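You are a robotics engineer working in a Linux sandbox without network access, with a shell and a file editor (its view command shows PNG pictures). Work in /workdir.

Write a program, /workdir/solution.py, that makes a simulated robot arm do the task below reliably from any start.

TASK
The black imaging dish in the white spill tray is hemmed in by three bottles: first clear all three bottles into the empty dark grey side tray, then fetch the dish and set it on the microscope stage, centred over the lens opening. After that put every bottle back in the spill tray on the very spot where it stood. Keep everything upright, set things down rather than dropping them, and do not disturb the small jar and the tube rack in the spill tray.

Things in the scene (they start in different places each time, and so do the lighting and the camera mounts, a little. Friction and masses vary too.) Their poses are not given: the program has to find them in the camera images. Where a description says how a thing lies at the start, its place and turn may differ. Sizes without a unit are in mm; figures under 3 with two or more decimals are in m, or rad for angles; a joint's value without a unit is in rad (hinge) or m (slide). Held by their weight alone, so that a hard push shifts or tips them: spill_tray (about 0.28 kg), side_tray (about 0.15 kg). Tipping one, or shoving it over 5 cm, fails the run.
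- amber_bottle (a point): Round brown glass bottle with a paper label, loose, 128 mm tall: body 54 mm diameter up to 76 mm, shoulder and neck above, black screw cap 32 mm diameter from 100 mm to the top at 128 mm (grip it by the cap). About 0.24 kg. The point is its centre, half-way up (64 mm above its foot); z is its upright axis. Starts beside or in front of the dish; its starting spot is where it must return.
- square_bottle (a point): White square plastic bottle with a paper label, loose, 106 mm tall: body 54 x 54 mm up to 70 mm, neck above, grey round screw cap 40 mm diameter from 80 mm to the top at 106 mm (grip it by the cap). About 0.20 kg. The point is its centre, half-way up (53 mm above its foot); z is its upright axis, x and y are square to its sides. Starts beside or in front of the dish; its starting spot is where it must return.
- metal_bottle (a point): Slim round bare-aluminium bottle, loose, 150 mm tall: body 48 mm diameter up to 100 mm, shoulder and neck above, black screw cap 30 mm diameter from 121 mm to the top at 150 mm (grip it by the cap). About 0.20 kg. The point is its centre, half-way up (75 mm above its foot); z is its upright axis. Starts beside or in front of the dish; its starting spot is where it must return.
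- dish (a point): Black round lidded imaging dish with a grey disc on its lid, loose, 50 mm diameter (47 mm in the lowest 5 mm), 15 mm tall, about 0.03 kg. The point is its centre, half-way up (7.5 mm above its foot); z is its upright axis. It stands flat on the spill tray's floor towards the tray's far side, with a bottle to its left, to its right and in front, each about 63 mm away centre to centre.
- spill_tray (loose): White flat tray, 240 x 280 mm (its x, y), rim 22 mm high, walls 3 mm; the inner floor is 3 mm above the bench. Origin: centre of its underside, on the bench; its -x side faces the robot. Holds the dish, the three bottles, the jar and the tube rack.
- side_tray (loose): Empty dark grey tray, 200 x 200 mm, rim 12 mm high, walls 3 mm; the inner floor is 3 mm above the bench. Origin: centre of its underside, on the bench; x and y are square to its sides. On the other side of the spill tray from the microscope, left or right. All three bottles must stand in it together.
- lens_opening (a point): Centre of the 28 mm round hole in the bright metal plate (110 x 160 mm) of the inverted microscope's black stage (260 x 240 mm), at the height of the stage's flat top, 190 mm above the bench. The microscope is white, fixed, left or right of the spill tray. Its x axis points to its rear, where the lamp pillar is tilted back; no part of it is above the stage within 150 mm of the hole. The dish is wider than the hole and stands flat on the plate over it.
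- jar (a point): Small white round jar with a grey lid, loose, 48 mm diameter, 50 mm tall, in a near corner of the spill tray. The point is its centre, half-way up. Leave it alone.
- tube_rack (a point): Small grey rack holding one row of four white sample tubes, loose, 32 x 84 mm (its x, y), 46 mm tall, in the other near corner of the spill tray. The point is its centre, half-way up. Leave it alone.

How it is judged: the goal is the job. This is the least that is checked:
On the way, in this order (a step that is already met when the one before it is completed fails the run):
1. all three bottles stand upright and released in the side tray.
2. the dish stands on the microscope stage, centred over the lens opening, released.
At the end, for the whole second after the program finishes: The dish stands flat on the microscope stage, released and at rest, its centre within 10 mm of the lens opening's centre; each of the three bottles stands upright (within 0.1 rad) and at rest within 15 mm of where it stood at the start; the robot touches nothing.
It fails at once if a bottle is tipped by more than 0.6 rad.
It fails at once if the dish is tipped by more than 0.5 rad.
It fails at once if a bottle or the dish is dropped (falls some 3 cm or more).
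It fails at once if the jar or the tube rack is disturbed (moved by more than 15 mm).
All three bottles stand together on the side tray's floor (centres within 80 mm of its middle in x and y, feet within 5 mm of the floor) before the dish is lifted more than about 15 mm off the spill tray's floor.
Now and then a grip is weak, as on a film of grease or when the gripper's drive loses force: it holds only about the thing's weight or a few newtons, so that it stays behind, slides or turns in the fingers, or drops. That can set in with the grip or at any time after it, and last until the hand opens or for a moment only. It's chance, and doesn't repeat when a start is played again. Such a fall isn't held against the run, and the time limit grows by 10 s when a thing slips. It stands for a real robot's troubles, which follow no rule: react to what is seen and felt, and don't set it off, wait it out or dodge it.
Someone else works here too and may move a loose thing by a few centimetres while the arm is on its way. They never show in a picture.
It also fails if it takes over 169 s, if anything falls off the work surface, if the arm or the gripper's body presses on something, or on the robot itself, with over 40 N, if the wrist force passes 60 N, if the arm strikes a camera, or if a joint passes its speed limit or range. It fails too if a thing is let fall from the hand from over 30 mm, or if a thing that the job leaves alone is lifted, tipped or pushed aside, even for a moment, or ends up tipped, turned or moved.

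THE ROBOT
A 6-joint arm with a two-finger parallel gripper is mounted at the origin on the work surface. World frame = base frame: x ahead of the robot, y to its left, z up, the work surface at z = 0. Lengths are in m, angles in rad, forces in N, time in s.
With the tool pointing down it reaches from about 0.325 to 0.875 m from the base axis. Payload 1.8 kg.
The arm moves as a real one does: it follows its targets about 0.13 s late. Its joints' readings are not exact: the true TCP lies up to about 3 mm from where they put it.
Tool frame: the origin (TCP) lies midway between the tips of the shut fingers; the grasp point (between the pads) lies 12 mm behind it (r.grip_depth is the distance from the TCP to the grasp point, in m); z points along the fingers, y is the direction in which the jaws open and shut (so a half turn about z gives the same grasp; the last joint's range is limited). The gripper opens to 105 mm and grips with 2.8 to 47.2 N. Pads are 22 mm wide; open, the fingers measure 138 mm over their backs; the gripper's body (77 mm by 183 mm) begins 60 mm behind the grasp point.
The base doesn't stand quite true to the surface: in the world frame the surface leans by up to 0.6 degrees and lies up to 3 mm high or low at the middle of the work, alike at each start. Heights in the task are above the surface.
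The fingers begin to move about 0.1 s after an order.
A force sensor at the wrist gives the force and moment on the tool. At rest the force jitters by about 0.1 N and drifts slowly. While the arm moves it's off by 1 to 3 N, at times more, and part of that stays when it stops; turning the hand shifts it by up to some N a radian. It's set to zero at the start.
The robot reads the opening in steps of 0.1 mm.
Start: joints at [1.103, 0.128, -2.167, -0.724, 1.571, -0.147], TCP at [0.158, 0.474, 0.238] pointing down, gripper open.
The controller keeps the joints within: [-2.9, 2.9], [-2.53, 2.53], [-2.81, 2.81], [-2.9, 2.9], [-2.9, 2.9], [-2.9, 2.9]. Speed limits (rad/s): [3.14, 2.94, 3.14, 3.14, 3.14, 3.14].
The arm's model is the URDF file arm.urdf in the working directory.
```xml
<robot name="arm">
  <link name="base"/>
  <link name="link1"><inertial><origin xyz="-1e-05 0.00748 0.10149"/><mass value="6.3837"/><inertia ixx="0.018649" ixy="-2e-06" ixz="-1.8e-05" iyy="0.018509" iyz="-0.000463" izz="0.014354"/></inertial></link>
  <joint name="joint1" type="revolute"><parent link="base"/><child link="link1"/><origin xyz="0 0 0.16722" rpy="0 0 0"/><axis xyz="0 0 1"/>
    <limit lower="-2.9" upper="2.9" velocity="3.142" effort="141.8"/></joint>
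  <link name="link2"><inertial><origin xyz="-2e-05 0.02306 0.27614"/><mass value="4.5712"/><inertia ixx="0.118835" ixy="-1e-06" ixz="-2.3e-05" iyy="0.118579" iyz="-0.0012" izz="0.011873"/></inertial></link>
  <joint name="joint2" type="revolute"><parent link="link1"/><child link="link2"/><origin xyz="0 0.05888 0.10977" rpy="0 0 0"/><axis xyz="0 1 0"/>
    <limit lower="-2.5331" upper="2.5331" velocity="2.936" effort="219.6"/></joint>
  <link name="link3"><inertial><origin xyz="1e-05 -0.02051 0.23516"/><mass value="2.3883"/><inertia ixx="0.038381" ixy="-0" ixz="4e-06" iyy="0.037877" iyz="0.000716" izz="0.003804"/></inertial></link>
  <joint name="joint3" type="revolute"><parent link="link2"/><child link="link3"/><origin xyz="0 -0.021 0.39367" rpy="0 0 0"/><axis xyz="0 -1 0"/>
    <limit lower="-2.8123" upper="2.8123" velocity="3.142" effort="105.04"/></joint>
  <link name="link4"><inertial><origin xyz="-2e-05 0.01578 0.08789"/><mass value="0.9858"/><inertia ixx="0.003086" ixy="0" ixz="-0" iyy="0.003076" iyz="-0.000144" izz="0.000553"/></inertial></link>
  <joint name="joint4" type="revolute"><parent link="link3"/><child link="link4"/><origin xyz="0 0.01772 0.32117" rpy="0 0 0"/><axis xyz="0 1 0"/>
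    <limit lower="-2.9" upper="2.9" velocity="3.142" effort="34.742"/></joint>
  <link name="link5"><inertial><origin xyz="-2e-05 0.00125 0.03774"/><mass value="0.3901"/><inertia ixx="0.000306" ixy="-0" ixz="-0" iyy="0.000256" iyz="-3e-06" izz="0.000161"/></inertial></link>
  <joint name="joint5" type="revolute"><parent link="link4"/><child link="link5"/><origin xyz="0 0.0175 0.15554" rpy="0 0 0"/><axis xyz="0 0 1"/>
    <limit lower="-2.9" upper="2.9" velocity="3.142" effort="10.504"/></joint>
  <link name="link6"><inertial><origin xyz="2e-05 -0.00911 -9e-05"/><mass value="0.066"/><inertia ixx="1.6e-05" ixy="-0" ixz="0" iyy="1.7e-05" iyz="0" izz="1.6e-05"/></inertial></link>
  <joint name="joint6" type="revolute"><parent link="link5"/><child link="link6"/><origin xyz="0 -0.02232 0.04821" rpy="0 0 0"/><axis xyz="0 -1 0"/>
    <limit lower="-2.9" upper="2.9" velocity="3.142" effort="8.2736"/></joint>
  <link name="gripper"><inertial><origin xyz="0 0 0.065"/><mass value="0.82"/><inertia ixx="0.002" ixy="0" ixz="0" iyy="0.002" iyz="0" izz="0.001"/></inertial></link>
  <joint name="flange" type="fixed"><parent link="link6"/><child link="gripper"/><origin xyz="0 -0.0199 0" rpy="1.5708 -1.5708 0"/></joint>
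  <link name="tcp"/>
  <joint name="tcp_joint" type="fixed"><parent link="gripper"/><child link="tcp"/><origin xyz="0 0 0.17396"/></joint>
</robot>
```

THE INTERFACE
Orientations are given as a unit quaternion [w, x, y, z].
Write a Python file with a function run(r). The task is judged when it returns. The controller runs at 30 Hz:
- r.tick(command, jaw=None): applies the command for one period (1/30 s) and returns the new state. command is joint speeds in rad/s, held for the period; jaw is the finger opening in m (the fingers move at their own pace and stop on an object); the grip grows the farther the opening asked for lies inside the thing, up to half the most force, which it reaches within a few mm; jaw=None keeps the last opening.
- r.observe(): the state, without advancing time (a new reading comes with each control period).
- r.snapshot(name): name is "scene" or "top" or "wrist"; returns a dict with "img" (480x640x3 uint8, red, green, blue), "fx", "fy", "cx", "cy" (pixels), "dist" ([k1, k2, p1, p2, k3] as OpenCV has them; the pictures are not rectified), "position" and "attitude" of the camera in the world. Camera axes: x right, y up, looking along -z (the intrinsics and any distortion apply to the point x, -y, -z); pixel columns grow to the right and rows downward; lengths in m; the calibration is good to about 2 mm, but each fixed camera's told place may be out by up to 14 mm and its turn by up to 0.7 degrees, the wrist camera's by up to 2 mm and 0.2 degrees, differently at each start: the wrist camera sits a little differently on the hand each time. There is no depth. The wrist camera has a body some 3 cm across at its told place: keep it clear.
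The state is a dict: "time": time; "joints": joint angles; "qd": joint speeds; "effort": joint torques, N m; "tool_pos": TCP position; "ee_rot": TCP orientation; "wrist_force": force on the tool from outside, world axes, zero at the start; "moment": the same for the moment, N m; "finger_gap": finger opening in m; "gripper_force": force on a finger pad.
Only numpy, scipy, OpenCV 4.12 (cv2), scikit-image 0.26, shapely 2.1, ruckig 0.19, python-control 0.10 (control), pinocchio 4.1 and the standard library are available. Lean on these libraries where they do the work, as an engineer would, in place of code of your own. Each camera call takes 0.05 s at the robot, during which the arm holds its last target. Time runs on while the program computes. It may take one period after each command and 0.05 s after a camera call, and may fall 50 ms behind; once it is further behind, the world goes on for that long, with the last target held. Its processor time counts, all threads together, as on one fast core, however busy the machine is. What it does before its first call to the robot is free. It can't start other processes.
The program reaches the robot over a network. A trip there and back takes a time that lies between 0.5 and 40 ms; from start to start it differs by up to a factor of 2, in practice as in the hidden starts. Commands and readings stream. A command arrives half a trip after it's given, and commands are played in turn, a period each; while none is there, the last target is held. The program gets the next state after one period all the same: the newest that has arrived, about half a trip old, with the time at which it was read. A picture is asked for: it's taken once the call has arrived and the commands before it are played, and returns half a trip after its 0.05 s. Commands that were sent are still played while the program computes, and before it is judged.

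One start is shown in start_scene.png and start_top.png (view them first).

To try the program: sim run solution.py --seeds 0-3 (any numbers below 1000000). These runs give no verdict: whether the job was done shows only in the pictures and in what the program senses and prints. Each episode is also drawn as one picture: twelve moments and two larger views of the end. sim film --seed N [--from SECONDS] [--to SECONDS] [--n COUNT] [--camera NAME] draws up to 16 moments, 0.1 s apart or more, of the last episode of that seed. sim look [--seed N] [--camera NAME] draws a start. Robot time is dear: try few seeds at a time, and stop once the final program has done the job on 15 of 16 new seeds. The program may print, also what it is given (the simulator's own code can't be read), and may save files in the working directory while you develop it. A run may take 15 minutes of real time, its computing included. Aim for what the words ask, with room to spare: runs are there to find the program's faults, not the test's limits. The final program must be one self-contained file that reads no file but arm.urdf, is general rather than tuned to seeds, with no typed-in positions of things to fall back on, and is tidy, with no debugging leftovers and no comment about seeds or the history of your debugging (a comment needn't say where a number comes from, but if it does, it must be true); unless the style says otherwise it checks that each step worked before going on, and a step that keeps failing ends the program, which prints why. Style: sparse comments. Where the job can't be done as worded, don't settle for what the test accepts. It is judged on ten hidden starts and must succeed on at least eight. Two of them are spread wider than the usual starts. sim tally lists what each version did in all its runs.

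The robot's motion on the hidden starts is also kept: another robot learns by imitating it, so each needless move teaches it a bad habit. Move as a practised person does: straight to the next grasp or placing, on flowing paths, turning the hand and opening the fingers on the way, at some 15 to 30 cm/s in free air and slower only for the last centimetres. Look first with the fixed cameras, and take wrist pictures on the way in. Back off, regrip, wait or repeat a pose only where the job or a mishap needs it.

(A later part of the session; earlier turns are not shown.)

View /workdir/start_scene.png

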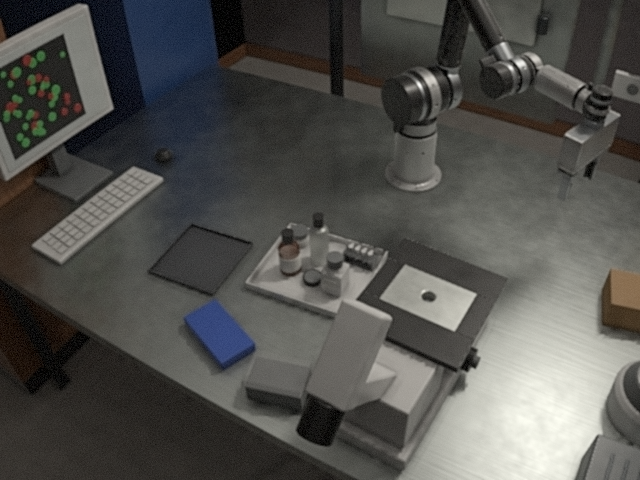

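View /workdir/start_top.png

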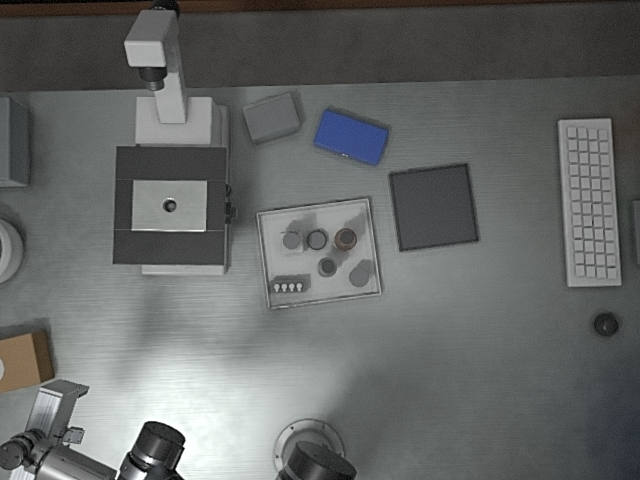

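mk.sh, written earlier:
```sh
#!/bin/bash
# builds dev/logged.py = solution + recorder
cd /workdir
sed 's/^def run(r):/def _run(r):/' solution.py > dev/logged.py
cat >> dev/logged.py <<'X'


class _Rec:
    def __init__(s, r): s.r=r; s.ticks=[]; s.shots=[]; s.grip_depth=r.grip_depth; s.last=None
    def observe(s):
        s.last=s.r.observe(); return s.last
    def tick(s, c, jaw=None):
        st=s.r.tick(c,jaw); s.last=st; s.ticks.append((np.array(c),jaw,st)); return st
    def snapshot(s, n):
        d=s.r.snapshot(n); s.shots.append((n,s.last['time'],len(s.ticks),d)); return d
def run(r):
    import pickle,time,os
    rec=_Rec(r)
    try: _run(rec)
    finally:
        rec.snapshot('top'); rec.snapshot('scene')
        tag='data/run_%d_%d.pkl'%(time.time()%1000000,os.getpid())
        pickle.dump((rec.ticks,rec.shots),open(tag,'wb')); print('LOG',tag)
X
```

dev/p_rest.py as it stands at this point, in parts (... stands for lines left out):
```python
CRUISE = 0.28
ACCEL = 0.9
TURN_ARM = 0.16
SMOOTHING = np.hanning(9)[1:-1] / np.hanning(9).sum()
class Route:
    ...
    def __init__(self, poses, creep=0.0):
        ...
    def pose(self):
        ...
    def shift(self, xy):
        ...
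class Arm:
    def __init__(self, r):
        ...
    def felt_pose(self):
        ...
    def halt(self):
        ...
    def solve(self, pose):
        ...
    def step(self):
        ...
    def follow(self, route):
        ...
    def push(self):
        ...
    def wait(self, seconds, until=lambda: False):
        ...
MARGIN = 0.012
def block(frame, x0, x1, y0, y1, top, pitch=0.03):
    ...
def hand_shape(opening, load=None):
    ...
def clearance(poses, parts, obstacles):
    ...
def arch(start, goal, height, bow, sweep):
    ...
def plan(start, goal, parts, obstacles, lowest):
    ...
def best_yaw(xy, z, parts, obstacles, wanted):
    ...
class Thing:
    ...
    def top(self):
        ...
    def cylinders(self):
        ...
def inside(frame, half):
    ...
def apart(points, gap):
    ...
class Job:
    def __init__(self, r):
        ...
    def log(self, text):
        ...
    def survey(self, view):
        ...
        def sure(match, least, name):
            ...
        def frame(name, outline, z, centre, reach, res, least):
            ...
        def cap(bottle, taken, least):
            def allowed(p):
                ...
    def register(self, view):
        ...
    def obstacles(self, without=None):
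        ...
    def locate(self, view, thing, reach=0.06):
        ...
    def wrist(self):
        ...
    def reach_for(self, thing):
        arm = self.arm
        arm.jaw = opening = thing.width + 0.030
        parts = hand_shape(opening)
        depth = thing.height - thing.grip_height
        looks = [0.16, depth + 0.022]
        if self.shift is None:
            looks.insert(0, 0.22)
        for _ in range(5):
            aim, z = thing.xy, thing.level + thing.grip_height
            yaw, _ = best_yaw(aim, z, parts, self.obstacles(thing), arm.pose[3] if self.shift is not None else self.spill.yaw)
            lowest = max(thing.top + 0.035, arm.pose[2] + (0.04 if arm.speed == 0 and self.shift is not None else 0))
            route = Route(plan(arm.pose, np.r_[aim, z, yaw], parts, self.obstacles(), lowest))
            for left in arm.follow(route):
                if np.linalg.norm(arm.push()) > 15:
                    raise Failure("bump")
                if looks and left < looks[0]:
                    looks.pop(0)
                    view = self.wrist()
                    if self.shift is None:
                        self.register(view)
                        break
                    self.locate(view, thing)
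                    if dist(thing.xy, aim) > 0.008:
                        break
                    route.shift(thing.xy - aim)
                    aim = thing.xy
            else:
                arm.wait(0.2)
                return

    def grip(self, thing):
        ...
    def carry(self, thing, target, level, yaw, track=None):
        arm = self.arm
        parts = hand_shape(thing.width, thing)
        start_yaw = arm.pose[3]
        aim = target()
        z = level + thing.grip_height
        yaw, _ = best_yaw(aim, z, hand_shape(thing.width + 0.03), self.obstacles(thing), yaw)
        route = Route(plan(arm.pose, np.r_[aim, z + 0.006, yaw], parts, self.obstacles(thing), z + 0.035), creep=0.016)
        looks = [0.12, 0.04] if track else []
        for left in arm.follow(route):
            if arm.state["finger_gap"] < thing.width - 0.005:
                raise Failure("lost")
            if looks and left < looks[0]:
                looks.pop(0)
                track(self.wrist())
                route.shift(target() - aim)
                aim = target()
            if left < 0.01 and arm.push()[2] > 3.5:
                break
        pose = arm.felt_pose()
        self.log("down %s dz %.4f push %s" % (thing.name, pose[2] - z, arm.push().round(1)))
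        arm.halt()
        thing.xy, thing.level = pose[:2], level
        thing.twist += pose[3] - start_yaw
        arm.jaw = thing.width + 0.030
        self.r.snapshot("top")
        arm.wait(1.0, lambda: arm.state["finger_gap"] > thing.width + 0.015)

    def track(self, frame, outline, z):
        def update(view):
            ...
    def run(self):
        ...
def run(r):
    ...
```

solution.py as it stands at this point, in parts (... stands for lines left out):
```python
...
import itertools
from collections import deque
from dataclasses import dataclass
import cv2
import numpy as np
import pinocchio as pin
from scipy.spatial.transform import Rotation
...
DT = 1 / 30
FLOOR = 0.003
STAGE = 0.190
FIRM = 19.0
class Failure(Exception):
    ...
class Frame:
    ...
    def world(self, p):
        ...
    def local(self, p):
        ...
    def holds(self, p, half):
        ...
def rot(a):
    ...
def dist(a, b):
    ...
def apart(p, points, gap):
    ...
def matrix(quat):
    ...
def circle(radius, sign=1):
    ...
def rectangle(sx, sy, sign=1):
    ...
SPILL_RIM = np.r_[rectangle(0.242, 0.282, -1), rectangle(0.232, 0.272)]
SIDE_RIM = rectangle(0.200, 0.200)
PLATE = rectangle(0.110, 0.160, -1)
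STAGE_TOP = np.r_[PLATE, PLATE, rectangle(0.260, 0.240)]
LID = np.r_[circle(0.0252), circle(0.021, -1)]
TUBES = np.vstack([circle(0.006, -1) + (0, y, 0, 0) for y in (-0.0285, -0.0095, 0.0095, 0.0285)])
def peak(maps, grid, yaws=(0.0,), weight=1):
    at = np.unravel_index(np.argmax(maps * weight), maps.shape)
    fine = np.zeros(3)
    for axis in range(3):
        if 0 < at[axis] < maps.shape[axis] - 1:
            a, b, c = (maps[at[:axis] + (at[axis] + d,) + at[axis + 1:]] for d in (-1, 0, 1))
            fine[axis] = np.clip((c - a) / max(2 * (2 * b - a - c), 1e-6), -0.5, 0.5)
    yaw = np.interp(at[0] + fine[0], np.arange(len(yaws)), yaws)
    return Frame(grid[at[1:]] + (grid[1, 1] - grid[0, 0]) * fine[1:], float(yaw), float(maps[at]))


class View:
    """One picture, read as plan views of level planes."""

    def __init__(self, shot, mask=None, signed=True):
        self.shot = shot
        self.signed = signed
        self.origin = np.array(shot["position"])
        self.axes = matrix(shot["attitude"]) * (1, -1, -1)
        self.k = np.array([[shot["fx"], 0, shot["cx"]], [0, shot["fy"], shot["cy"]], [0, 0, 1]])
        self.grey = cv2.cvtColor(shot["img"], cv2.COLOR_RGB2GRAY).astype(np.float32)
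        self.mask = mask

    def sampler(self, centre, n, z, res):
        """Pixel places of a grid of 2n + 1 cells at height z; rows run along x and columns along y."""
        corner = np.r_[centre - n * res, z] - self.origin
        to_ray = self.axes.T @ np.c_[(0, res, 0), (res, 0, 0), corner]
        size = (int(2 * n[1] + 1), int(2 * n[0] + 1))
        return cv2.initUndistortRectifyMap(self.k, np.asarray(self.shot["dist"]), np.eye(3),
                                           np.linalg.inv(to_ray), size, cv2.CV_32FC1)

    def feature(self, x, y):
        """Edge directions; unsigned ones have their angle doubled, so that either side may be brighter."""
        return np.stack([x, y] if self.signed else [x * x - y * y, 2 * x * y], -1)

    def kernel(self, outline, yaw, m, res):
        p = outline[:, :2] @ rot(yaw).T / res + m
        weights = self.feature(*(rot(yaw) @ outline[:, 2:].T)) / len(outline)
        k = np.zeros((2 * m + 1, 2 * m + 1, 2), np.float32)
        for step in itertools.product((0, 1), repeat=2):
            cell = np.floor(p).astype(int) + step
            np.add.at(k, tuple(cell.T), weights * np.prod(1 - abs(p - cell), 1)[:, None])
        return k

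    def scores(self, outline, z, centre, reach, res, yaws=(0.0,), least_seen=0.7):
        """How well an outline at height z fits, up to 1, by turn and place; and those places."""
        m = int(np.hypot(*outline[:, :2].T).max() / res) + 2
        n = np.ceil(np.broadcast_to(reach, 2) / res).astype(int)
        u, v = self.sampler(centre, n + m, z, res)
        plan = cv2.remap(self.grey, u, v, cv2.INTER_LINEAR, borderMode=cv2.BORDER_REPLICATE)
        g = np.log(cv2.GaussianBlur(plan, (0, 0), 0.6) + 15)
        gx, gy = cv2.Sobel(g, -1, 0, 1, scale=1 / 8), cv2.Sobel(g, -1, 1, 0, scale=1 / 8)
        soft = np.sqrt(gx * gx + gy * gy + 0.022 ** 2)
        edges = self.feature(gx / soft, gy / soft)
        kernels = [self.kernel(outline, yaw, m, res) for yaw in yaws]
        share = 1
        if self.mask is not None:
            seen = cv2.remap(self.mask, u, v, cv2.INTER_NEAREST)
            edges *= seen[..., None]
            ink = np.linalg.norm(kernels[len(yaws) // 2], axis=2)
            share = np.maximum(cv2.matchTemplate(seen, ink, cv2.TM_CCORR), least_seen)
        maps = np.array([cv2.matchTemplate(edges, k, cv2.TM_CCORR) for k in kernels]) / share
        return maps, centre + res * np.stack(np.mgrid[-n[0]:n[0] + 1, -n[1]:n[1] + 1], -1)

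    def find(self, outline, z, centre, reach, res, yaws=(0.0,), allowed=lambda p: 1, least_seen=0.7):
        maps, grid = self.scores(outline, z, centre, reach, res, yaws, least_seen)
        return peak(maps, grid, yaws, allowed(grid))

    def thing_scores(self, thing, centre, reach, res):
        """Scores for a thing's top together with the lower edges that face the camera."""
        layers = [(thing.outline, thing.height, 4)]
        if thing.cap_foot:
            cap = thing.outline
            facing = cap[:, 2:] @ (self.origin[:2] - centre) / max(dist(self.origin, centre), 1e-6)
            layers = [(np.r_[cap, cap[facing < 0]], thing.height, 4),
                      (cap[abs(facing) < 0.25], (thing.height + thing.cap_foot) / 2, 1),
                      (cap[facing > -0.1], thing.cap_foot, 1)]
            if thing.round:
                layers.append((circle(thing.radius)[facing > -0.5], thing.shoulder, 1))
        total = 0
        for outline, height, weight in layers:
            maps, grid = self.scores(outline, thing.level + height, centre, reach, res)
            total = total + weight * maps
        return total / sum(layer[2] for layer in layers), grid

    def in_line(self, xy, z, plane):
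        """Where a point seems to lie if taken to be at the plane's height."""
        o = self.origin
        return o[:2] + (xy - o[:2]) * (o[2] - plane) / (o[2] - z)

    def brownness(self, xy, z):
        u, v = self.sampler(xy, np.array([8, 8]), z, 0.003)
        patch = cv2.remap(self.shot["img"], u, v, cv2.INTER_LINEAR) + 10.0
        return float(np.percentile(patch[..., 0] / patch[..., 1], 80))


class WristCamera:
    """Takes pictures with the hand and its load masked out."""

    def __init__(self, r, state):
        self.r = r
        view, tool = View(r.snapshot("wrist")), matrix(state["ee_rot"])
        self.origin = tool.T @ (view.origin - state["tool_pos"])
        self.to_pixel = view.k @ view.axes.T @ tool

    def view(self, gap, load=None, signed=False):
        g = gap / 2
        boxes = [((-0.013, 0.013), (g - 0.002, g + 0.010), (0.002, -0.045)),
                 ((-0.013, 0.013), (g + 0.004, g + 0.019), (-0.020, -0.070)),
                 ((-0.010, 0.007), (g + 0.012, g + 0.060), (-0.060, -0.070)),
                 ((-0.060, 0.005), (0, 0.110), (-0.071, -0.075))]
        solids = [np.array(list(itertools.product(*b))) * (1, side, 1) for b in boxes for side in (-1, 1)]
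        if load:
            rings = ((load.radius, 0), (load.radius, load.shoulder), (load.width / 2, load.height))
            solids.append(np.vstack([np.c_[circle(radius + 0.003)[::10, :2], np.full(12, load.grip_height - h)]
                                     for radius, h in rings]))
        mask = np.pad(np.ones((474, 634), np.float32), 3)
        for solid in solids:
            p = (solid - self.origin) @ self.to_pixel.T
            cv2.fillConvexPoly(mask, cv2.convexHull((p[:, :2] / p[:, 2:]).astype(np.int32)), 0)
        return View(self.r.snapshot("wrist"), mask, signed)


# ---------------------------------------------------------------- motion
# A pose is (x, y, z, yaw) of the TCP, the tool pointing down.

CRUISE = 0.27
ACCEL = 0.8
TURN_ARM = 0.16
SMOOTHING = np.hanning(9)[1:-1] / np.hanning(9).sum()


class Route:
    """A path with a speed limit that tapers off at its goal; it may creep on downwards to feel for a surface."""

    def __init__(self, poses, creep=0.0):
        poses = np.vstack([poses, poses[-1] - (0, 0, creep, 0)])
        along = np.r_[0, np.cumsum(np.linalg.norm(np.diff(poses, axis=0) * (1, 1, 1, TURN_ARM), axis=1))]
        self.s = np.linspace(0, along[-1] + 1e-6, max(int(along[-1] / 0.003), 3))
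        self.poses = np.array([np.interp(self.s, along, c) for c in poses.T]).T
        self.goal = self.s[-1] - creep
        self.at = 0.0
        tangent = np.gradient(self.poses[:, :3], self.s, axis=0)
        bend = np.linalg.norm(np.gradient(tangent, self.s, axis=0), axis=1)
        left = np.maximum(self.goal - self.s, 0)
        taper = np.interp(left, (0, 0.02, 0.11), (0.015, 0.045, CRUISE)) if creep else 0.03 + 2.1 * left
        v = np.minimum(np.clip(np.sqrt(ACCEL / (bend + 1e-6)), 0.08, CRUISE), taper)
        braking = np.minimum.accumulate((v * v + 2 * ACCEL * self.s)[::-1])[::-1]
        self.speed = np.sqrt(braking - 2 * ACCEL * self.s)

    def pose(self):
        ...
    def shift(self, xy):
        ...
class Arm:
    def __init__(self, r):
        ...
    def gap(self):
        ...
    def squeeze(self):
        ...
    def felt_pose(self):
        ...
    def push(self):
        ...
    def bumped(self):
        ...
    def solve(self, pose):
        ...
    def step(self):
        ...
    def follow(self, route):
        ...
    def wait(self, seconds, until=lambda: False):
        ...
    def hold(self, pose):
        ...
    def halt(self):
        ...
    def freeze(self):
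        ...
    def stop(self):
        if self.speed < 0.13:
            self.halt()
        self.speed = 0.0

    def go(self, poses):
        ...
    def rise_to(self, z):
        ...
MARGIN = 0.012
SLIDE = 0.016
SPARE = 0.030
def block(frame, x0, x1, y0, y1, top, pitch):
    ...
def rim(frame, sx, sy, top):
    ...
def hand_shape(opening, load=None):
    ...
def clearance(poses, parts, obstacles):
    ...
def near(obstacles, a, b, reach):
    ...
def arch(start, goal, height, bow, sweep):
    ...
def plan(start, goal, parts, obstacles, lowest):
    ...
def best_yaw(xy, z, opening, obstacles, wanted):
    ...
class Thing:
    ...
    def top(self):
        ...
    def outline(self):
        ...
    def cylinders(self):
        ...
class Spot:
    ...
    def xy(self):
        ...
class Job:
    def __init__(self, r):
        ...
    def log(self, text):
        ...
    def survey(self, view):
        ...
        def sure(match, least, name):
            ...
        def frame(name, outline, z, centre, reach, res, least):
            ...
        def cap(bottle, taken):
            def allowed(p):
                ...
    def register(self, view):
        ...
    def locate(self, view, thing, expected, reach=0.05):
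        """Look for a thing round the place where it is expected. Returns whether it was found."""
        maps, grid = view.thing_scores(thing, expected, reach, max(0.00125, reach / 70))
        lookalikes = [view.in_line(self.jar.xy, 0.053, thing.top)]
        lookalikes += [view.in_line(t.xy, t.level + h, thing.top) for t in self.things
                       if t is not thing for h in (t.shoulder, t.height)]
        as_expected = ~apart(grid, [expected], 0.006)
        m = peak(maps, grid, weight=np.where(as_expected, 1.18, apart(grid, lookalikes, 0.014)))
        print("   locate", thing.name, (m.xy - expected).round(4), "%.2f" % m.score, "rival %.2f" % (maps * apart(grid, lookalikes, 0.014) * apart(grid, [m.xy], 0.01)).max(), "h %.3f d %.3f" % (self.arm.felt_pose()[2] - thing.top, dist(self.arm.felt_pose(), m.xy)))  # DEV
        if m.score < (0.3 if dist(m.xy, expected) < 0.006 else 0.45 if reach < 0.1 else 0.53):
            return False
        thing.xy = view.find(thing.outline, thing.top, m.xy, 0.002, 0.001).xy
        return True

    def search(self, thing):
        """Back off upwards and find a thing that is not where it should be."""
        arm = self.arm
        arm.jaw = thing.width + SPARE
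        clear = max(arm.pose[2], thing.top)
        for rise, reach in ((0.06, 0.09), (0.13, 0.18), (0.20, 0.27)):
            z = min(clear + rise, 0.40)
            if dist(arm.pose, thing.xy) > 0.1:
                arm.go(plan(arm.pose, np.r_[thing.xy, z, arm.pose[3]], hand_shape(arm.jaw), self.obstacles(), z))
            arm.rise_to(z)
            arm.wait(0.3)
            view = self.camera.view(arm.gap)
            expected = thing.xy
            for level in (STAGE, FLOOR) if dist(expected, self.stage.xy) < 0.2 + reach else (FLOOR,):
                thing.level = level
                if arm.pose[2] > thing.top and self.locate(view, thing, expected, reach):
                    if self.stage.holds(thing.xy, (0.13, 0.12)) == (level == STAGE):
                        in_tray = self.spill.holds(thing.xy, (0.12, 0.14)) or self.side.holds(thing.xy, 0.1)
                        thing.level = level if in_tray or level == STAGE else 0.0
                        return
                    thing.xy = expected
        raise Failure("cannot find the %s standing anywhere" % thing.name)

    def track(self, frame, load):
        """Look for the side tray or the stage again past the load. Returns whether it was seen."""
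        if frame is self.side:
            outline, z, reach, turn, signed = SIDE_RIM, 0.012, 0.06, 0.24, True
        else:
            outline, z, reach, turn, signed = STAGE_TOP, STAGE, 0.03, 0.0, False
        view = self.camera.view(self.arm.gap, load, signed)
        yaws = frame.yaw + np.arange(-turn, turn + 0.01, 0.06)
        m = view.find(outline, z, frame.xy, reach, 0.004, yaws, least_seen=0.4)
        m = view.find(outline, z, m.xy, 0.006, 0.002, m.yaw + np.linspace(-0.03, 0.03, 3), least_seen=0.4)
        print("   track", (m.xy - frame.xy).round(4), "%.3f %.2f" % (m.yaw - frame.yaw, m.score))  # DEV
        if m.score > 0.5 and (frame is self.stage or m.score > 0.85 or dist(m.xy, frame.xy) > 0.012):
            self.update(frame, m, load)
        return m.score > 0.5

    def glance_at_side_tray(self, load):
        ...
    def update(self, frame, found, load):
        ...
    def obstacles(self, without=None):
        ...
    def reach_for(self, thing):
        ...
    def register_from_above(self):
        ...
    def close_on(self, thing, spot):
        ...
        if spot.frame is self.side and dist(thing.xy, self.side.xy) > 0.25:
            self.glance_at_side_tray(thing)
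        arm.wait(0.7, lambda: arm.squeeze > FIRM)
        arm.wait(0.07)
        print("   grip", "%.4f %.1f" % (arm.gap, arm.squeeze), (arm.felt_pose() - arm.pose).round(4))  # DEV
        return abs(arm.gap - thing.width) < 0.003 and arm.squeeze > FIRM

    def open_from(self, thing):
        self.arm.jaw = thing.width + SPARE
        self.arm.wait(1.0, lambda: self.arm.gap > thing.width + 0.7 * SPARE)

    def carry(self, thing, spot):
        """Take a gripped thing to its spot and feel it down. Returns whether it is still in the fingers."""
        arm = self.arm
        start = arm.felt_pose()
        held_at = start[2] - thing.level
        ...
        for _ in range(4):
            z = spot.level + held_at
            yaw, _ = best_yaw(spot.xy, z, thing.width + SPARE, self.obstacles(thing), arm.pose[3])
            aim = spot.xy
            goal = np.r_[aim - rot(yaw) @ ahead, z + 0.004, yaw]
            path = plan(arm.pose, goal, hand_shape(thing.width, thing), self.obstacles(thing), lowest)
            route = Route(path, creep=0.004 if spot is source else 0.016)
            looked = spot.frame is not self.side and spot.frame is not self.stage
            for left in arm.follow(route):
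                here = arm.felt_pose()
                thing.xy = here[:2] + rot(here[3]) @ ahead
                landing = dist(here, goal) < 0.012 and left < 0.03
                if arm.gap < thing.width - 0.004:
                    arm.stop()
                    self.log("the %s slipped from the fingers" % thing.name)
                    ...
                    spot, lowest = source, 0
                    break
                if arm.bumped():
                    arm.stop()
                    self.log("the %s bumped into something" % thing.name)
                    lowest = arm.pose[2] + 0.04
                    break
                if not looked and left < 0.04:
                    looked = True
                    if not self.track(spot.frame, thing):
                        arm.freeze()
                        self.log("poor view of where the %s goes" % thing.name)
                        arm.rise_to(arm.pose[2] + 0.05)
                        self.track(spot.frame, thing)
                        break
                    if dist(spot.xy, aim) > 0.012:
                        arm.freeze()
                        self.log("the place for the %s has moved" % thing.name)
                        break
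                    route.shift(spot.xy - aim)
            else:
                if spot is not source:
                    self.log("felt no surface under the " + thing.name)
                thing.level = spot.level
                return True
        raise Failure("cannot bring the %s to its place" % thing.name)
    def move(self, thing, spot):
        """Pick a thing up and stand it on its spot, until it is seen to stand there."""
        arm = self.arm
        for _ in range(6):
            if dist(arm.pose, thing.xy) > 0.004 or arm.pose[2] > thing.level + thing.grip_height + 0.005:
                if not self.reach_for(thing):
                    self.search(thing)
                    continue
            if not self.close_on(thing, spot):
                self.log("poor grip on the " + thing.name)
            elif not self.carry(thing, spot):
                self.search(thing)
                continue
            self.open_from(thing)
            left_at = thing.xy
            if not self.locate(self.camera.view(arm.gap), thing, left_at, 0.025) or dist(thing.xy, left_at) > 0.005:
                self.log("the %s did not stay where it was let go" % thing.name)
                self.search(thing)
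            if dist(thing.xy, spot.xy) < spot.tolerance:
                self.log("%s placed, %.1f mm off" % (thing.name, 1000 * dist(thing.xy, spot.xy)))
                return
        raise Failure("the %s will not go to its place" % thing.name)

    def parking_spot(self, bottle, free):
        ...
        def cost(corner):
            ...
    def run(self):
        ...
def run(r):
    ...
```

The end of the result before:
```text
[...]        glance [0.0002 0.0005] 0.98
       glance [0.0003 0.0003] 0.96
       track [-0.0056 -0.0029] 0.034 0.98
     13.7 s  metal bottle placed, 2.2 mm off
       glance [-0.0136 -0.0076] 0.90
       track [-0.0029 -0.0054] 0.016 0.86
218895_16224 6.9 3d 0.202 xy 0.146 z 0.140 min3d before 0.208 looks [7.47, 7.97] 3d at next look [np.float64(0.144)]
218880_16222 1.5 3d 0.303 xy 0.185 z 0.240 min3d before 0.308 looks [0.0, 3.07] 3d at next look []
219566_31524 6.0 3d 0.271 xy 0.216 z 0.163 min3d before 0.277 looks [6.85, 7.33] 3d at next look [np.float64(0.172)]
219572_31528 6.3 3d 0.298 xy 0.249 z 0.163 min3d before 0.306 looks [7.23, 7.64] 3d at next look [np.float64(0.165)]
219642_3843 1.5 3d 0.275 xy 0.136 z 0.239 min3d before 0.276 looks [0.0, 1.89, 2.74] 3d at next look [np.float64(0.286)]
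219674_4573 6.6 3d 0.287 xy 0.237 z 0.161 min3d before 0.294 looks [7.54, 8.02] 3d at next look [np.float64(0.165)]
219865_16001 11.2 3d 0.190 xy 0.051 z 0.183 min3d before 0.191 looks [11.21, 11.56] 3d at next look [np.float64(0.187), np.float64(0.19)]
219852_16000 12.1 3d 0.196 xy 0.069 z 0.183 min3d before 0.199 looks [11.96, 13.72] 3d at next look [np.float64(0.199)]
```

```bash
cd /workdir; python - <<'E'
s=open('solution.py').read()
def rep(a,b):
    global s
    assert s.count(a)>=1,a
    s=s.replace(a,b)
rep('''        taper = np.interp(left, (0, 0.02, 0.11), (0.015, 0.045, CRUISE)) if creep else 0.03 + 2.1 * left
''','''        taper = 0.03 + 2.1 * left
        if creep:
            taper = np.minimum(0.03 + 3.5 * self.s, np.interp(left, (0, 0.02, 0.11), (0.015, 0.045, CRUISE)))
''')
rep('''"""A path with a speed limit that tapers off at its goal; it may creep on downwards to feel for a surface."""''',
    '''"""A path that slows towards its goal. With a load it starts gently, and creeps on down to feel for the surface."""''')
rep('''        if self.speed < 0.13:
            self.halt()
        self.speed = 0.0
''','''        """Halt if the hand is slow; if not, let it run out smoothly."""
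        if np.linalg.norm((self.recent[len(SMOOTHING) // 2] - self.felt_pose())[:3]) < 0.022:
            self.halt()
        self.speed = 0.0
''')
rep("            looked = spot.frame is not self.side and spot.frame is not self.stage\n",
    "            looks = [0.04, 0.012] if spot.frame is self.side else [0.03] if spot.frame is self.stage else []\n")
rep('''                if not looked and left < 0.04:
                    looked = True
''','''                if looks and left < looks[0]:
                    looks = [d for d in looks[1:] if d < left - 0.01]
''')
rep('''                        self.log("the place for the %s has moved" % thing.name)
''','''                        self.log("the place for the %s has moved" % thing.name)
                        lowest = 0
''')
rep('''    def open_from(self, thing):
        self.arm.jaw = thing.width + SPARE
        self.arm.wait(1.0, lambda: self.arm.gap > thing.width + 0.7 * SPARE)
''','''    def open_from(self, thing, spot):
        arm = self.arm
        arm.jaw = thing.width + SPARE
        arm.wait(0.13)
        if spot.frame is self.side and self.side.holds(thing.xy, 0.12):
            self.track(self.side, thing)
        arm.wait(1.0, lambda: arm.gap > thing.width + 0.7 * SPARE)
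''')
rep("self.open_from(thing)","self.open_from(thing, spot)")
rep("for h in (t.shoulder, t.height)]","for h in np.linspace(t.shoulder, t.height, 3)]")
rep("else 0.45 if reach < 0.1 else 0.53)","else 0.42 if reach < 0.1 else 0.53)")
rep("for _ in range(6):\n            if dist(arm.pose","for _ in range(5):\n            if dist(arm.pose")
open('solution.py','w').write(s)
E
cat > dev/wob.py <<'E'
import sys,pickle,numpy as np
for f in sys.argv[1:]:
    ticks,shots=pickle.load(open(f,'rb'));g=lambda k:np.array([s[k] for _,_,s in ticks]);G=g('gripper_force');P=g('tool_pos');o=[]
    for i in [i for i in range(1,len(G)) if G[i-1]<=1<G[i]]:
        Q=P[i:i+45]-P[i];k=np.argmax(Q[:,2]>.022);o.append(np.linalg.norm(Q[:k+1,:2],axis=1).max()*1000)
    print(f,np.round(o,1))
E
python dev/wob.py data/run_2195*.pkl
dev/mk.sh; mkf(){ sed 's/rec=_Rec(r)/rec=_Faulty(r)/' dev/logged.py > $1; cat dev/faults.txt >> $1; echo "$2" >> $1; }
mkf dev/fa.py "_Faulty.PLAN={1:('open',0.0005,0.22),3:('open',0.0,0.9),6:('weak',0,9),7:('open',0.08,0.2),9:('open',0.12,0.07),10:('weak',0.05,9)}"
sim run dev/fa.py --seeds 8-9 > o.txt; grep -vE "glance|register|grip 0" o.txt | cut -c1-170;  python dev/wob.py $(grep LOG o.txt | awk '{print $2}')
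```

```text
data/run_219559_31530.pkl [6.4 6.7 5.7 4.3 4.7 5.4 6. ]
data/run_219566_31524.pkl [5.3 6.4 5.5 3.  5.3 6.5 5.1]
data/run_219568_31525.pkl [5.8 6.6 6.4 2.5 5.9 6.5 5.5]
data/run_219572_31528.pkl [5.9 6.3 5.6 3.6 5.5 6.  5.8]
seed 8: ran (79.94 s, 0.77 s of it while the program computed)
  peaks (forces smoothed over 0.04 s; joint_speed as a share of its limit): {'wrist_N': 12.46, 'joint_speed': 0.23}; upsets: ['side_tray was moved 16 mm at 11.4 s']
  printed:
       locate metal bottle [ 0.0002 -0.0018] 0.82 rival 0.55 h 0.033 d 0.012
       FAULT ('open', 0.0005, 0.22) at 5.6
      6.0 s  the grip on the metal bottle has gone weak
      6.0 s  the metal bottle slipped from the fingers
       locate metal bottle [-0.0063  0.0085] 0.78 rival 0.40 h 0.076 d 0.012
       locate metal bottle [0.0002 0.    ] 0.81 rival 0.39 h 0.045 d 0.004
       track [ 0.0118 -0.0004] 0.009 0.98
     11.4 s  the place for the metal bottle has moved
       track [0.0097 0.0125] -0.001 0.98
     11.7 s  the place for the metal bottle has moved
       track [-0.0009  0.0001] -0.002 0.98
       track [ 0.0004 -0.0014] 0.029 0.99
       down dz -0.0022 [-0.0005 -0.0006]
       track [0.0003 0.0022] -0.048 0.98
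       locate metal bottle [-0.0003 -0.0011] 0.56 rival 0.39 h -0.023 d 0.002
     14.3 s  metal bottle placed, 2.5 mm off
       locate amber bottle [0.0001 0.0009] 0.75 rival 0.38 h 0.040 d 0.021
       FAULT ('open', 0.0, 0.9) at 17.8
     18.8 s  the grip on the amber bottle has gone weak
     18.9 s  the amber bottle slipped from the fingers
       locate amber bottle [-0.0059  0.0357] 0.50 rival 0.39 h 0.088 d 0.096
       locate amber bottle [ 0.002  -0.0004] 0.76 rival 0.37 h 0.042 d 0.007
       track [-0.0026 -0.0004] 0.018 0.98
       track [-0.0001  0.    ] 0.006 0.98
       down dz -0.0026 [-0.0012 -0.0022]
       track [-0.0002 -0.0002] -0.019 0.93
       locate amber bottle [-0.0003 -0.0014] 0.72 rival 0.29 h -0.024 d 0.002
     27.1 s  amber bottle placed, 4.7 mm off
       locate square bottle [0.0014 0.0012] 0.81 rival 0.36 h 0.032 d 0.019
       track [0.0009 0.0025] -0.004 0.70
       track [-0.0012  0.0006] 0.031 0.77
       down dz -0.0018 [ 0.0008 -0.0008]
       track [-0.001   0.0019] 0.016 0.67
       locate square bottle [-0.0002 -0.0012] 0.78 rival 0.32 h -0.022 d 0.002
     35.3 s  square bottle placed, 2.0 mm off
       locate dish [ 0.0007 -0.001 ] 0.96 rival 0.49 h 0.030 d 0.004
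       FAULT ('weak', 0, 9) at 38.6
     38.8 s  the grip on the dish has gone weak
       locate dish [ 0.0001 -0.0004] 0.91 rival 0.45 h -0.009 d 0.001
       FAULT ('open', 0.08, 0.2) at 41.4
       track [-0.003  -0.0034] 0.008 0.89
       down dz 0.0031 [0.0009 0.0004]
       locate dish [0.0004 0.    ] 0.96 rival 0.44 h -0.011 d 0.000
     45.0 s  dish placed, 1.3 mm off
       locate square bottle [ 0.0009 -0.0001] 0.63 rival 0.40 h 0.038 d 0.009
       down dz 0.0004 [0.0015 0.0004]
       locate square bottle [ 0.0005 -0.0007] 0.63 rival 0.34 h -0.024 d 0.001
     54.1 s  square bottle placed, 1.7 mm off
       locate amber bottle [0.0001 0.0003] 0.65 rival 0.40 h 0.030 d 0.019
       FAULT ('open', 0.12, 0.07) at 59.2
       down dz 0.0078 [ 0.0012 -0.0007]
       locate amber bottle [ 0.0011 -0.0008] 0.68 rival 0.27 h -0.017 d 0.002
     61.6 s  amber bottle placed, 3.2 mm off
       locate metal bottle [-0.0011  0.    ] 0.59 rival 0.47 h 0.036 d 0.024
       FAULT ('weak', 0.05, 9) at 66.2
     66.4 s  the grip on the metal bottle has gone weak
       locate metal bottle [-0.0003  0.0006] 0.45 rival 0.35 h -0.021 d 0.001
       down dz 0.0001 [0.001  0.0002]
       locate metal bottle [0.0016 0.0009] 0.64 rival 0.39 h -0.023 d 0.001
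     73.7 s  metal bottle placed, 2.7 mm off
     74.9 s  done
    AUDIT mm amber 3.3(0.9) squar 1.2(0.6) metal 3.2(1.0) jar 0.7(0.8) rack 0.3(0.9) tray 0.0(0.9) dish 1.6(1.0)
    LOG data/run_220127_23002.pkl
seed 9: ran (82.4 s, 0.68 s of it while the program computed)
  peaks (forces smoothed over 0.04 s; joint_speed as a share of its limit): {'wrist_N': 11.96, 'joint_speed': 0.21}; upsets: ['side_tray was moved 22 mm at 12.2 s']
  printed:
       locate metal bottle [-0.     -0.0003] 0.66 rival 0.34 h 0.034 d 0.011
       FAULT ('open', 0.0005, 0.22) at 5.5
      5.9 s  the metal bottle slipped from the fingers
       locate metal bottle [-0.0102  0.0012] 0.77 rival 0.39 h 0.117 d 0.029
       locate metal bottle [ 0.0011 -0.0011] 0.60 rival 0.34 h 0.044 d 0.005
       track [-0.0057 -0.0031] 0.033 0.98
       track [-0.0187 -0.0082] -0.036 0.97
     12.7 s  the place for the metal bottle has moved
       track [ 0.0011 -0.0032] 0.027 0.97
       track [-0.0004  0.0036] -0.017 0.98
       down dz 0.0030 [ 0.0007 -0.0038]
       track [ 0.     -0.0002] 0.001 0.98
       locate metal bottle [-0.      0.0012] 0.66 rival 0.22 h -0.024 d 0.002
     14.7 s  metal bottle placed, 2.6 mm off
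       locate amber bottle [-0.0019 -0.0028] 0.67 rival 0.39 h 0.036 d 0.020
       FAULT ('open', 0.0, 0.9) at 18.3
     19.4 s  the amber bottle slipped from the fingers
       locate amber bottle [ 0.0004 -0.0511] 0.53 rival 0.48 h 0.088 d 0.125
       locate amber bottle [-0.0007 -0.0009] 0.67 rival 0.35 h 0.038 d 0.007
       track [0.0005 0.0021] -0.002 0.88
       track [ 0.0007 -0.0019] -0.001 0.95
       down dz 0.0031 [0.001  0.0027]
       track [ 0.0001 -0.0013] -0.007 0.94
       locate amber bottle [-0.0006  0.0002] 0.61 rival 0.24 h -0.023 d 0.002
     27.4 s  amber bottle placed, 4.5 mm off
       locate square bottle [-0.0002 -0.0025] 0.74 rival 0.33 h 0.035 d 0.022
       track [ 0.0003 -0.0023] 0.031 0.80
       track [ 0.0009 -0.0041] 0.018 0.86
       down dz 0.0030 [0.0003 0.0018]
       track [0.0004 0.0003] 0.007 0.87
       locate square bottle [-0.0002 -0.0022] 0.64 rival 0.29 h -0.023 d 0.001
     35.7 s  square bottle placed, 1.2 mm off
       locate dish [-0.0004 -0.0017] 0.89 rival 0.47 h 0.031 d 0.002
       FAULT ('weak', 0, 9) at 39.2
     39.4 s  the grip on the dish has gone weak
       locate dish [-0.0013 -0.0014] 0.86 rival 0.44 h -0.007 d 0.002
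       FAULT ('open', 0.08, 0.2) at 42.0
       track [ 0.0023 -0.0022] 0.013 0.90
       down dz -0.0022 [ 0.0005 -0.0005]
       locate dish [-0.0003 -0.0024] 0.86 rival 0.40 h -0.010 d 0.002
     45.7 s  dish placed, 2.8 mm off
       locate square bottle [0.0005 0.0005] 0.61 rival 0.42 h 0.042 d 0.012
       down dz 0.0000 [ 0.0007 -0.0008]
       locate square bottle [ 0.0003 -0.0019] 0.64 rival 0.37 h -0.023 d 0.002
     54.9 s  square bottle placed, 2.9 mm off
       locate amber bottle [0.0002 0.0009] 0.56 rival 0.42 h 0.033 d 0.020
       FAULT ('open', 0.12, 0.07) at 60.2
       down dz -0.0001 [0.0012 0.0001]
       locate amber bottle [ 0.0004 -0.0022] 0.76 rival 0.29 h -0.024 d 0.002
     63.2 s  amber bottle placed, 3.1 mm off
       locate metal bottle [-0.0006  0.0004] 0.62 rival 0.46 h 0.042 d 0.029
       FAULT ('weak', 0.05, 9) at 68.0
     68.2 s  the grip on the metal bottle has gone weak
       locate metal bottle [0.0001 0.0001] 0.67 rival 0.27 h -0.022 d 0.001
       down dz -0.0001 [ 0.0011 -0.0002]
       locate metal bottle [-0.0009 -0.0012] 0.61 rival 0.31 h -0.023 d 0.002
     75.9 s  metal bottle placed, 1.7 mm off
     77.2 s  done
    AUDIT mm amber 3.7(0.9) squar 1.6(0.6) metal 2.3(1.0) jar 2.0(0.8) rack 0.0(0.9) tray 0.2(0.9) dish 1.8(1.0)
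    LOG data/run_220131_23001.pkl
seed 8 drawn, picture: /workdir/pics/film_43_8.png
seed 9 drawn, picture: /workdir/pics/film_43_9.png
2 run
data/run_220127_23002.pkl [ 4.6  4.5  4.2  4.7  5.3  0.   3.7 35.6  4.2  4.3  4.3  4.8]
data/run_220131_23001.pkl [4.4 4.4 3.7 3.8 4.4 0.  3.9 4.5 4.1 4.2 4.6]
```

```bash
cd /workdir; python - <<'E'
s=open('solution.py').read()
def rep(a,b):
    global s
    assert s.count(a)>=1,a
    s=s.replace(a,b)
rep("if dist(arm.pose, thing.xy) > 0.1:","if dist(arm.pose, thing.xy) > 0.04:")
rep("if dist(spot.xy, aim) > 0.012:","if dist(spot.xy, aim) > max(0.010, 0.5 * left):")
rep('''        if m.score > 0.5 and (frame is self.stage or m.score > 0.85 or dist(m.xy, frame.xy) > 0.012):
''','''        slack = 0 if frame is self.stage else 0.005 if m.score > 0.85 else 0.012
        if m.score > 0.5 and dist(m.xy, frame.xy) >= slack:
''')
open('solution.py','w').write(s)
s=open('dev/faults.txt').read()
s=s.replace("j=s.g0+0.0006","j=s.g0+(0.0006 if s.g0<.045 else 0.004)")
open('dev/faults.txt','w').write(s)
E
dev/mk.sh; mkf(){ sed 's/rec=_Rec(r)/rec=_Faulty(r)/' dev/logged.py > $1; cat dev/faults.txt >> $1; echo "$2" >> $1; }
mkf dev/fa.py "_Faulty.PLAN={4:('open',0.0,0.6),5:('open',0.05,0.25),6:('open',0.27,0.25)}"
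sim run dev/fa.py --seeds 10-11 > o.txt; grep -vE "glance|register|grip 0|track" o.txt | cut -c1-170 | grep -E "dish|seed|peaks|AUDIT|FAULT|stopped|done|LOG"
mkdir -p looks; for s in $(seq 100 159); do p=$(sim look --seed $s --camera top | awk '{print $2}'); mv $p looks/$s.png; done; ls looks | wc -l
```

```text
seed 10: ran (88.67 s, 0.82 s of it while the program computed)
  peaks (forces smoothed over 0.04 s; joint_speed as a share of its limit): {'wrist_N': 13.0, 'joint_speed': 0.25}
       locate dish [ 0.0018 -0.0025] 0.89 rival 0.52 h 0.034 d 0.001
       FAULT ('open', 0.0, 0.6) at 35.4
     36.2 s  the dish slipped from the fingers
       locate dish [-0.003   0.0029] 0.95 rival 0.53 h 0.141 d 0.004
       locate dish [ 0.001  -0.0011] 0.89 rival 0.52 h 0.033 d 0.006
       FAULT ('open', 0.05, 0.25) at 40.6
     41.1 s  the dish slipped from the fingers
       locate dish [-0.0039  0.0682] 0.46 rival 0.42 h 0.057 d 0.068
       locate dish [-0.0017 -0.0289] 0.95 rival 0.52 h 0.244 d 0.029
       locate dish [ 0.0013 -0.0021] 0.89 rival 0.52 h 0.032 d 0.002
       FAULT ('open', 0.27, 0.25) at 47.3
     47.8 s  the dish slipped from the fingers
       locate dish [ 0.0055 -0.0524] 0.84 rival 0.44 h 0.081 d 0.083
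       locate dish [-0.0003  0.0001] 0.82 rival 0.41 h 0.039 d 0.004
       locate dish [0.0014 0.0004] 0.78 rival 0.34 h -0.010 d 0.000
     54.4 s  dish placed, 1.7 mm off
     82.9 s  done
    AUDIT mm amber 2.6(0.9) squar 2.7(0.8) metal 0.6(0.9) jar 0.1(0.9) rack 0.1(0.9) tray 0.1(0.9) dish 3.4(1.0)
    LOG data/run_220355_31747.pkl
seed 11: ran (83.81 s, 0.73 s of it while the program computed)
  peaks (forces smoothed over 0.04 s; joint_speed as a share of its limit): {'wrist_N': 11.39, 'joint_speed': 0.31}
       locate dish [ 0.0017 -0.0003] 0.93 rival 0.44 h 0.035 d 0.002
       FAULT ('open', 0.0, 0.6) at 30.4
     31.2 s  the grip on the dish has gone weak
     31.2 s  the dish slipped from the fingers
       locate dish [-0.002 -0.001] 0.94 rival 0.49 h 0.127 d 0.009
       locate dish [ 0.0014 -0.0005] 0.92 rival 0.43 h 0.031 d 0.006
       FAULT ('open', 0.05, 0.25) at 35.5
     36.0 s  the grip on the dish has gone weak
     36.0 s  the dish slipped from the fingers
       locate dish [ 0.0191 -0.034 ] 0.95 rival 0.52 h 0.212 d 0.039
       locate dish [ 0.0017 -0.0012] 0.93 rival 0.44 h 0.028 d 0.002
       FAULT ('open', 0.27, 0.25) at 42.1
     42.6 s  the dish slipped from the fingers
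       locate dish [ 0.0826 -0.0665] 0.36 rival 0.29 h 0.084 d 0.106
       locate dish [ 0.017  -0.0537] 0.95 rival 0.53 h 0.271 d 0.056
       locate dish [ 0.0012 -0.001 ] 0.97 rival 0.42 h 0.031 d 0.003
       locate dish [ 0.0005 -0.0012] 0.94 rival 0.49 h -0.012 d 0.001
     51.5 s  dish placed, 1.4 mm off
     78.5 s  done
    AUDIT mm amber 1.8(1.0) squar 3.9(0.9) metal 2.9(1.0) jar 0.4(0.9) rack 0.1(0.9) tray 0.3(0.8) dish 0.5(1.0)
    LOG data/run_220373_31746.pkl
seed 10 drawn, picture: /workdir/pics/film_45_10.png
seed 11 drawn, picture: /workdir/pics/film_45_11.png
60
```

```bash
cd /workdir; cat > dev/t_looks.py <<'E'
import sys,pickle,glob
sys.path.insert(0,'.');sys.path.insert(0,'dev')
import solution as S
from solution import *
snaps=[pickle.load(open(f,'rb')) for f in sorted(glob.glob('data/snap_*.pkl'))]
nom=dict(snaps[0]['top']);nom['position']=np.mean([d['top']['position'] for d in snaps],0);q=np.mean([d['top']['attitude'] for d in snaps],0);nom['attitude']=q/np.linalg.norm(q)
class R:
    def __init__(s,top): s.shot={'wrist':snaps[0]['wrist'],'top':top}
    def observe(s): return snaps[0]['state']
    def snapshot(s,n): return s.shot[n]
def proj(v,P):
    c=(np.asarray(P)-v.origin)@v.axes; return c[:2]/c[2]*v.shot['fx']+(v.shot['cx'],v.shot['cy'])
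ims=[];rows=[]
for f in sorted(glob.glob('looks/*.png')):
    d=dict(nom,img=np.ascontiguousarray(cv2.imread(f)[...,::-1]));v=View(d)
    m=v.find(STAGE_TOP,STAGE,(0.5,0),(.3,.75),.007,np.arange(-.5,.51,.09));best=[]
    for dz in np.arange(-.045,.046,.015):
        e=dict(d,position=nom['position']+(0,0,dz));w=View(e);c=w.origin[:2]+(m.xy-w.origin[:2])*(w.origin[2]-STAGE)/(v.origin[2]-STAGE)
        best.append((w.find(STAGE_TOP,STAGE,c,.012,.0015,m.yaw+np.linspace(-.06,.06,7)).score,dz))
    d['position']=nom['position']+(0,0,max(best)[1])
    try: j=Job(R(d))
    except Failure as e: print(f,'FAIL',e);continue
    v=View(d);sc=lambda t:v.find(t.outline,t.top,t.xy,.003,.0015).score
    riv=v.find(LID,.018,(0.58,0),(.28,.32),.002,allowed=lambda p:~j.stage.holds(p,(.6,.17))&apart(p,[j.dish.xy],.02)).score
    rows.append([j.stage.score,j.spill.score,j.side.score,j.rack.score,j.jar.score,sc(j.dish),riv,sc(j.amber),sc(j.metal),sc(j.square),v.brownness(j.amber.xy,.09)-v.brownness(j.metal.xy,.09),j.spill.yaw,j.stage.yaw,*j.dish.xy,np.hypot(*j.side.xy),np.hypot(*j.stage.xy)])
    im=cv2.resize(d['img'],None,fx=1.5,fy=1.5,interpolation=cv2.INTER_CUBIC)
    for t,col in zip(j.things,[(255,140,0),(0,255,0),(0,160,255),(255,0,255)]): cv2.circle(im,tuple((proj(v,np.r_[t.xy,t.top])*1.5).round().astype(int)),3,col,-1)
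    for fr in(j.jar,j.rack): cv2.circle(im,tuple((proj(v,np.r_[fr.xy,.05])*1.5).round().astype(int)),3,(255,0,0),-1)
    c=(proj(v,np.r_[j.spill.xy,0])*1.5).astype(int);ims.append(im[c[1]-98:c[1]+98,c[0]-98:c[0]+98])
a=np.array(rows);print(len(a))
for n,lo,hi in zip('stage spill side rack jar dish dishrival amber metal square brown spillyaw stageyaw dishx dishy rside rstage'.split(),a.min(0),a.max(0)):print('%-10s %.2f %.2f'%(n,lo,hi))
while len(ims)%10: ims.append(0*ims[0])
cv2.imwrite('pics/z.png',np.vstack([np.hstack(ims[i:i+10]) for i in range(0,len(ims),10)])[...,::-1])
E
python dev/t_looks.py
```

View /workdir/pics/z.png

```text
looks/148.png FAIL cannot find the spill tray
59
stage      0.88 0.99
spill      0.36 0.96
side       0.68 0.99
rack       0.84 0.92
jar        0.36 0.96
dish       0.85 0.98
dishrival  0.32 0.66
amber      0.67 0.98
metal      0.64 0.99
square     0.54 0.93
brown      0.00 0.16
spillyaw   -0.54 0.63
stageyaw   -0.08 0.23
dishx      0.49 0.75
dishy      -0.15 0.14
rside      0.47 0.79
rstage     0.45 0.76
```

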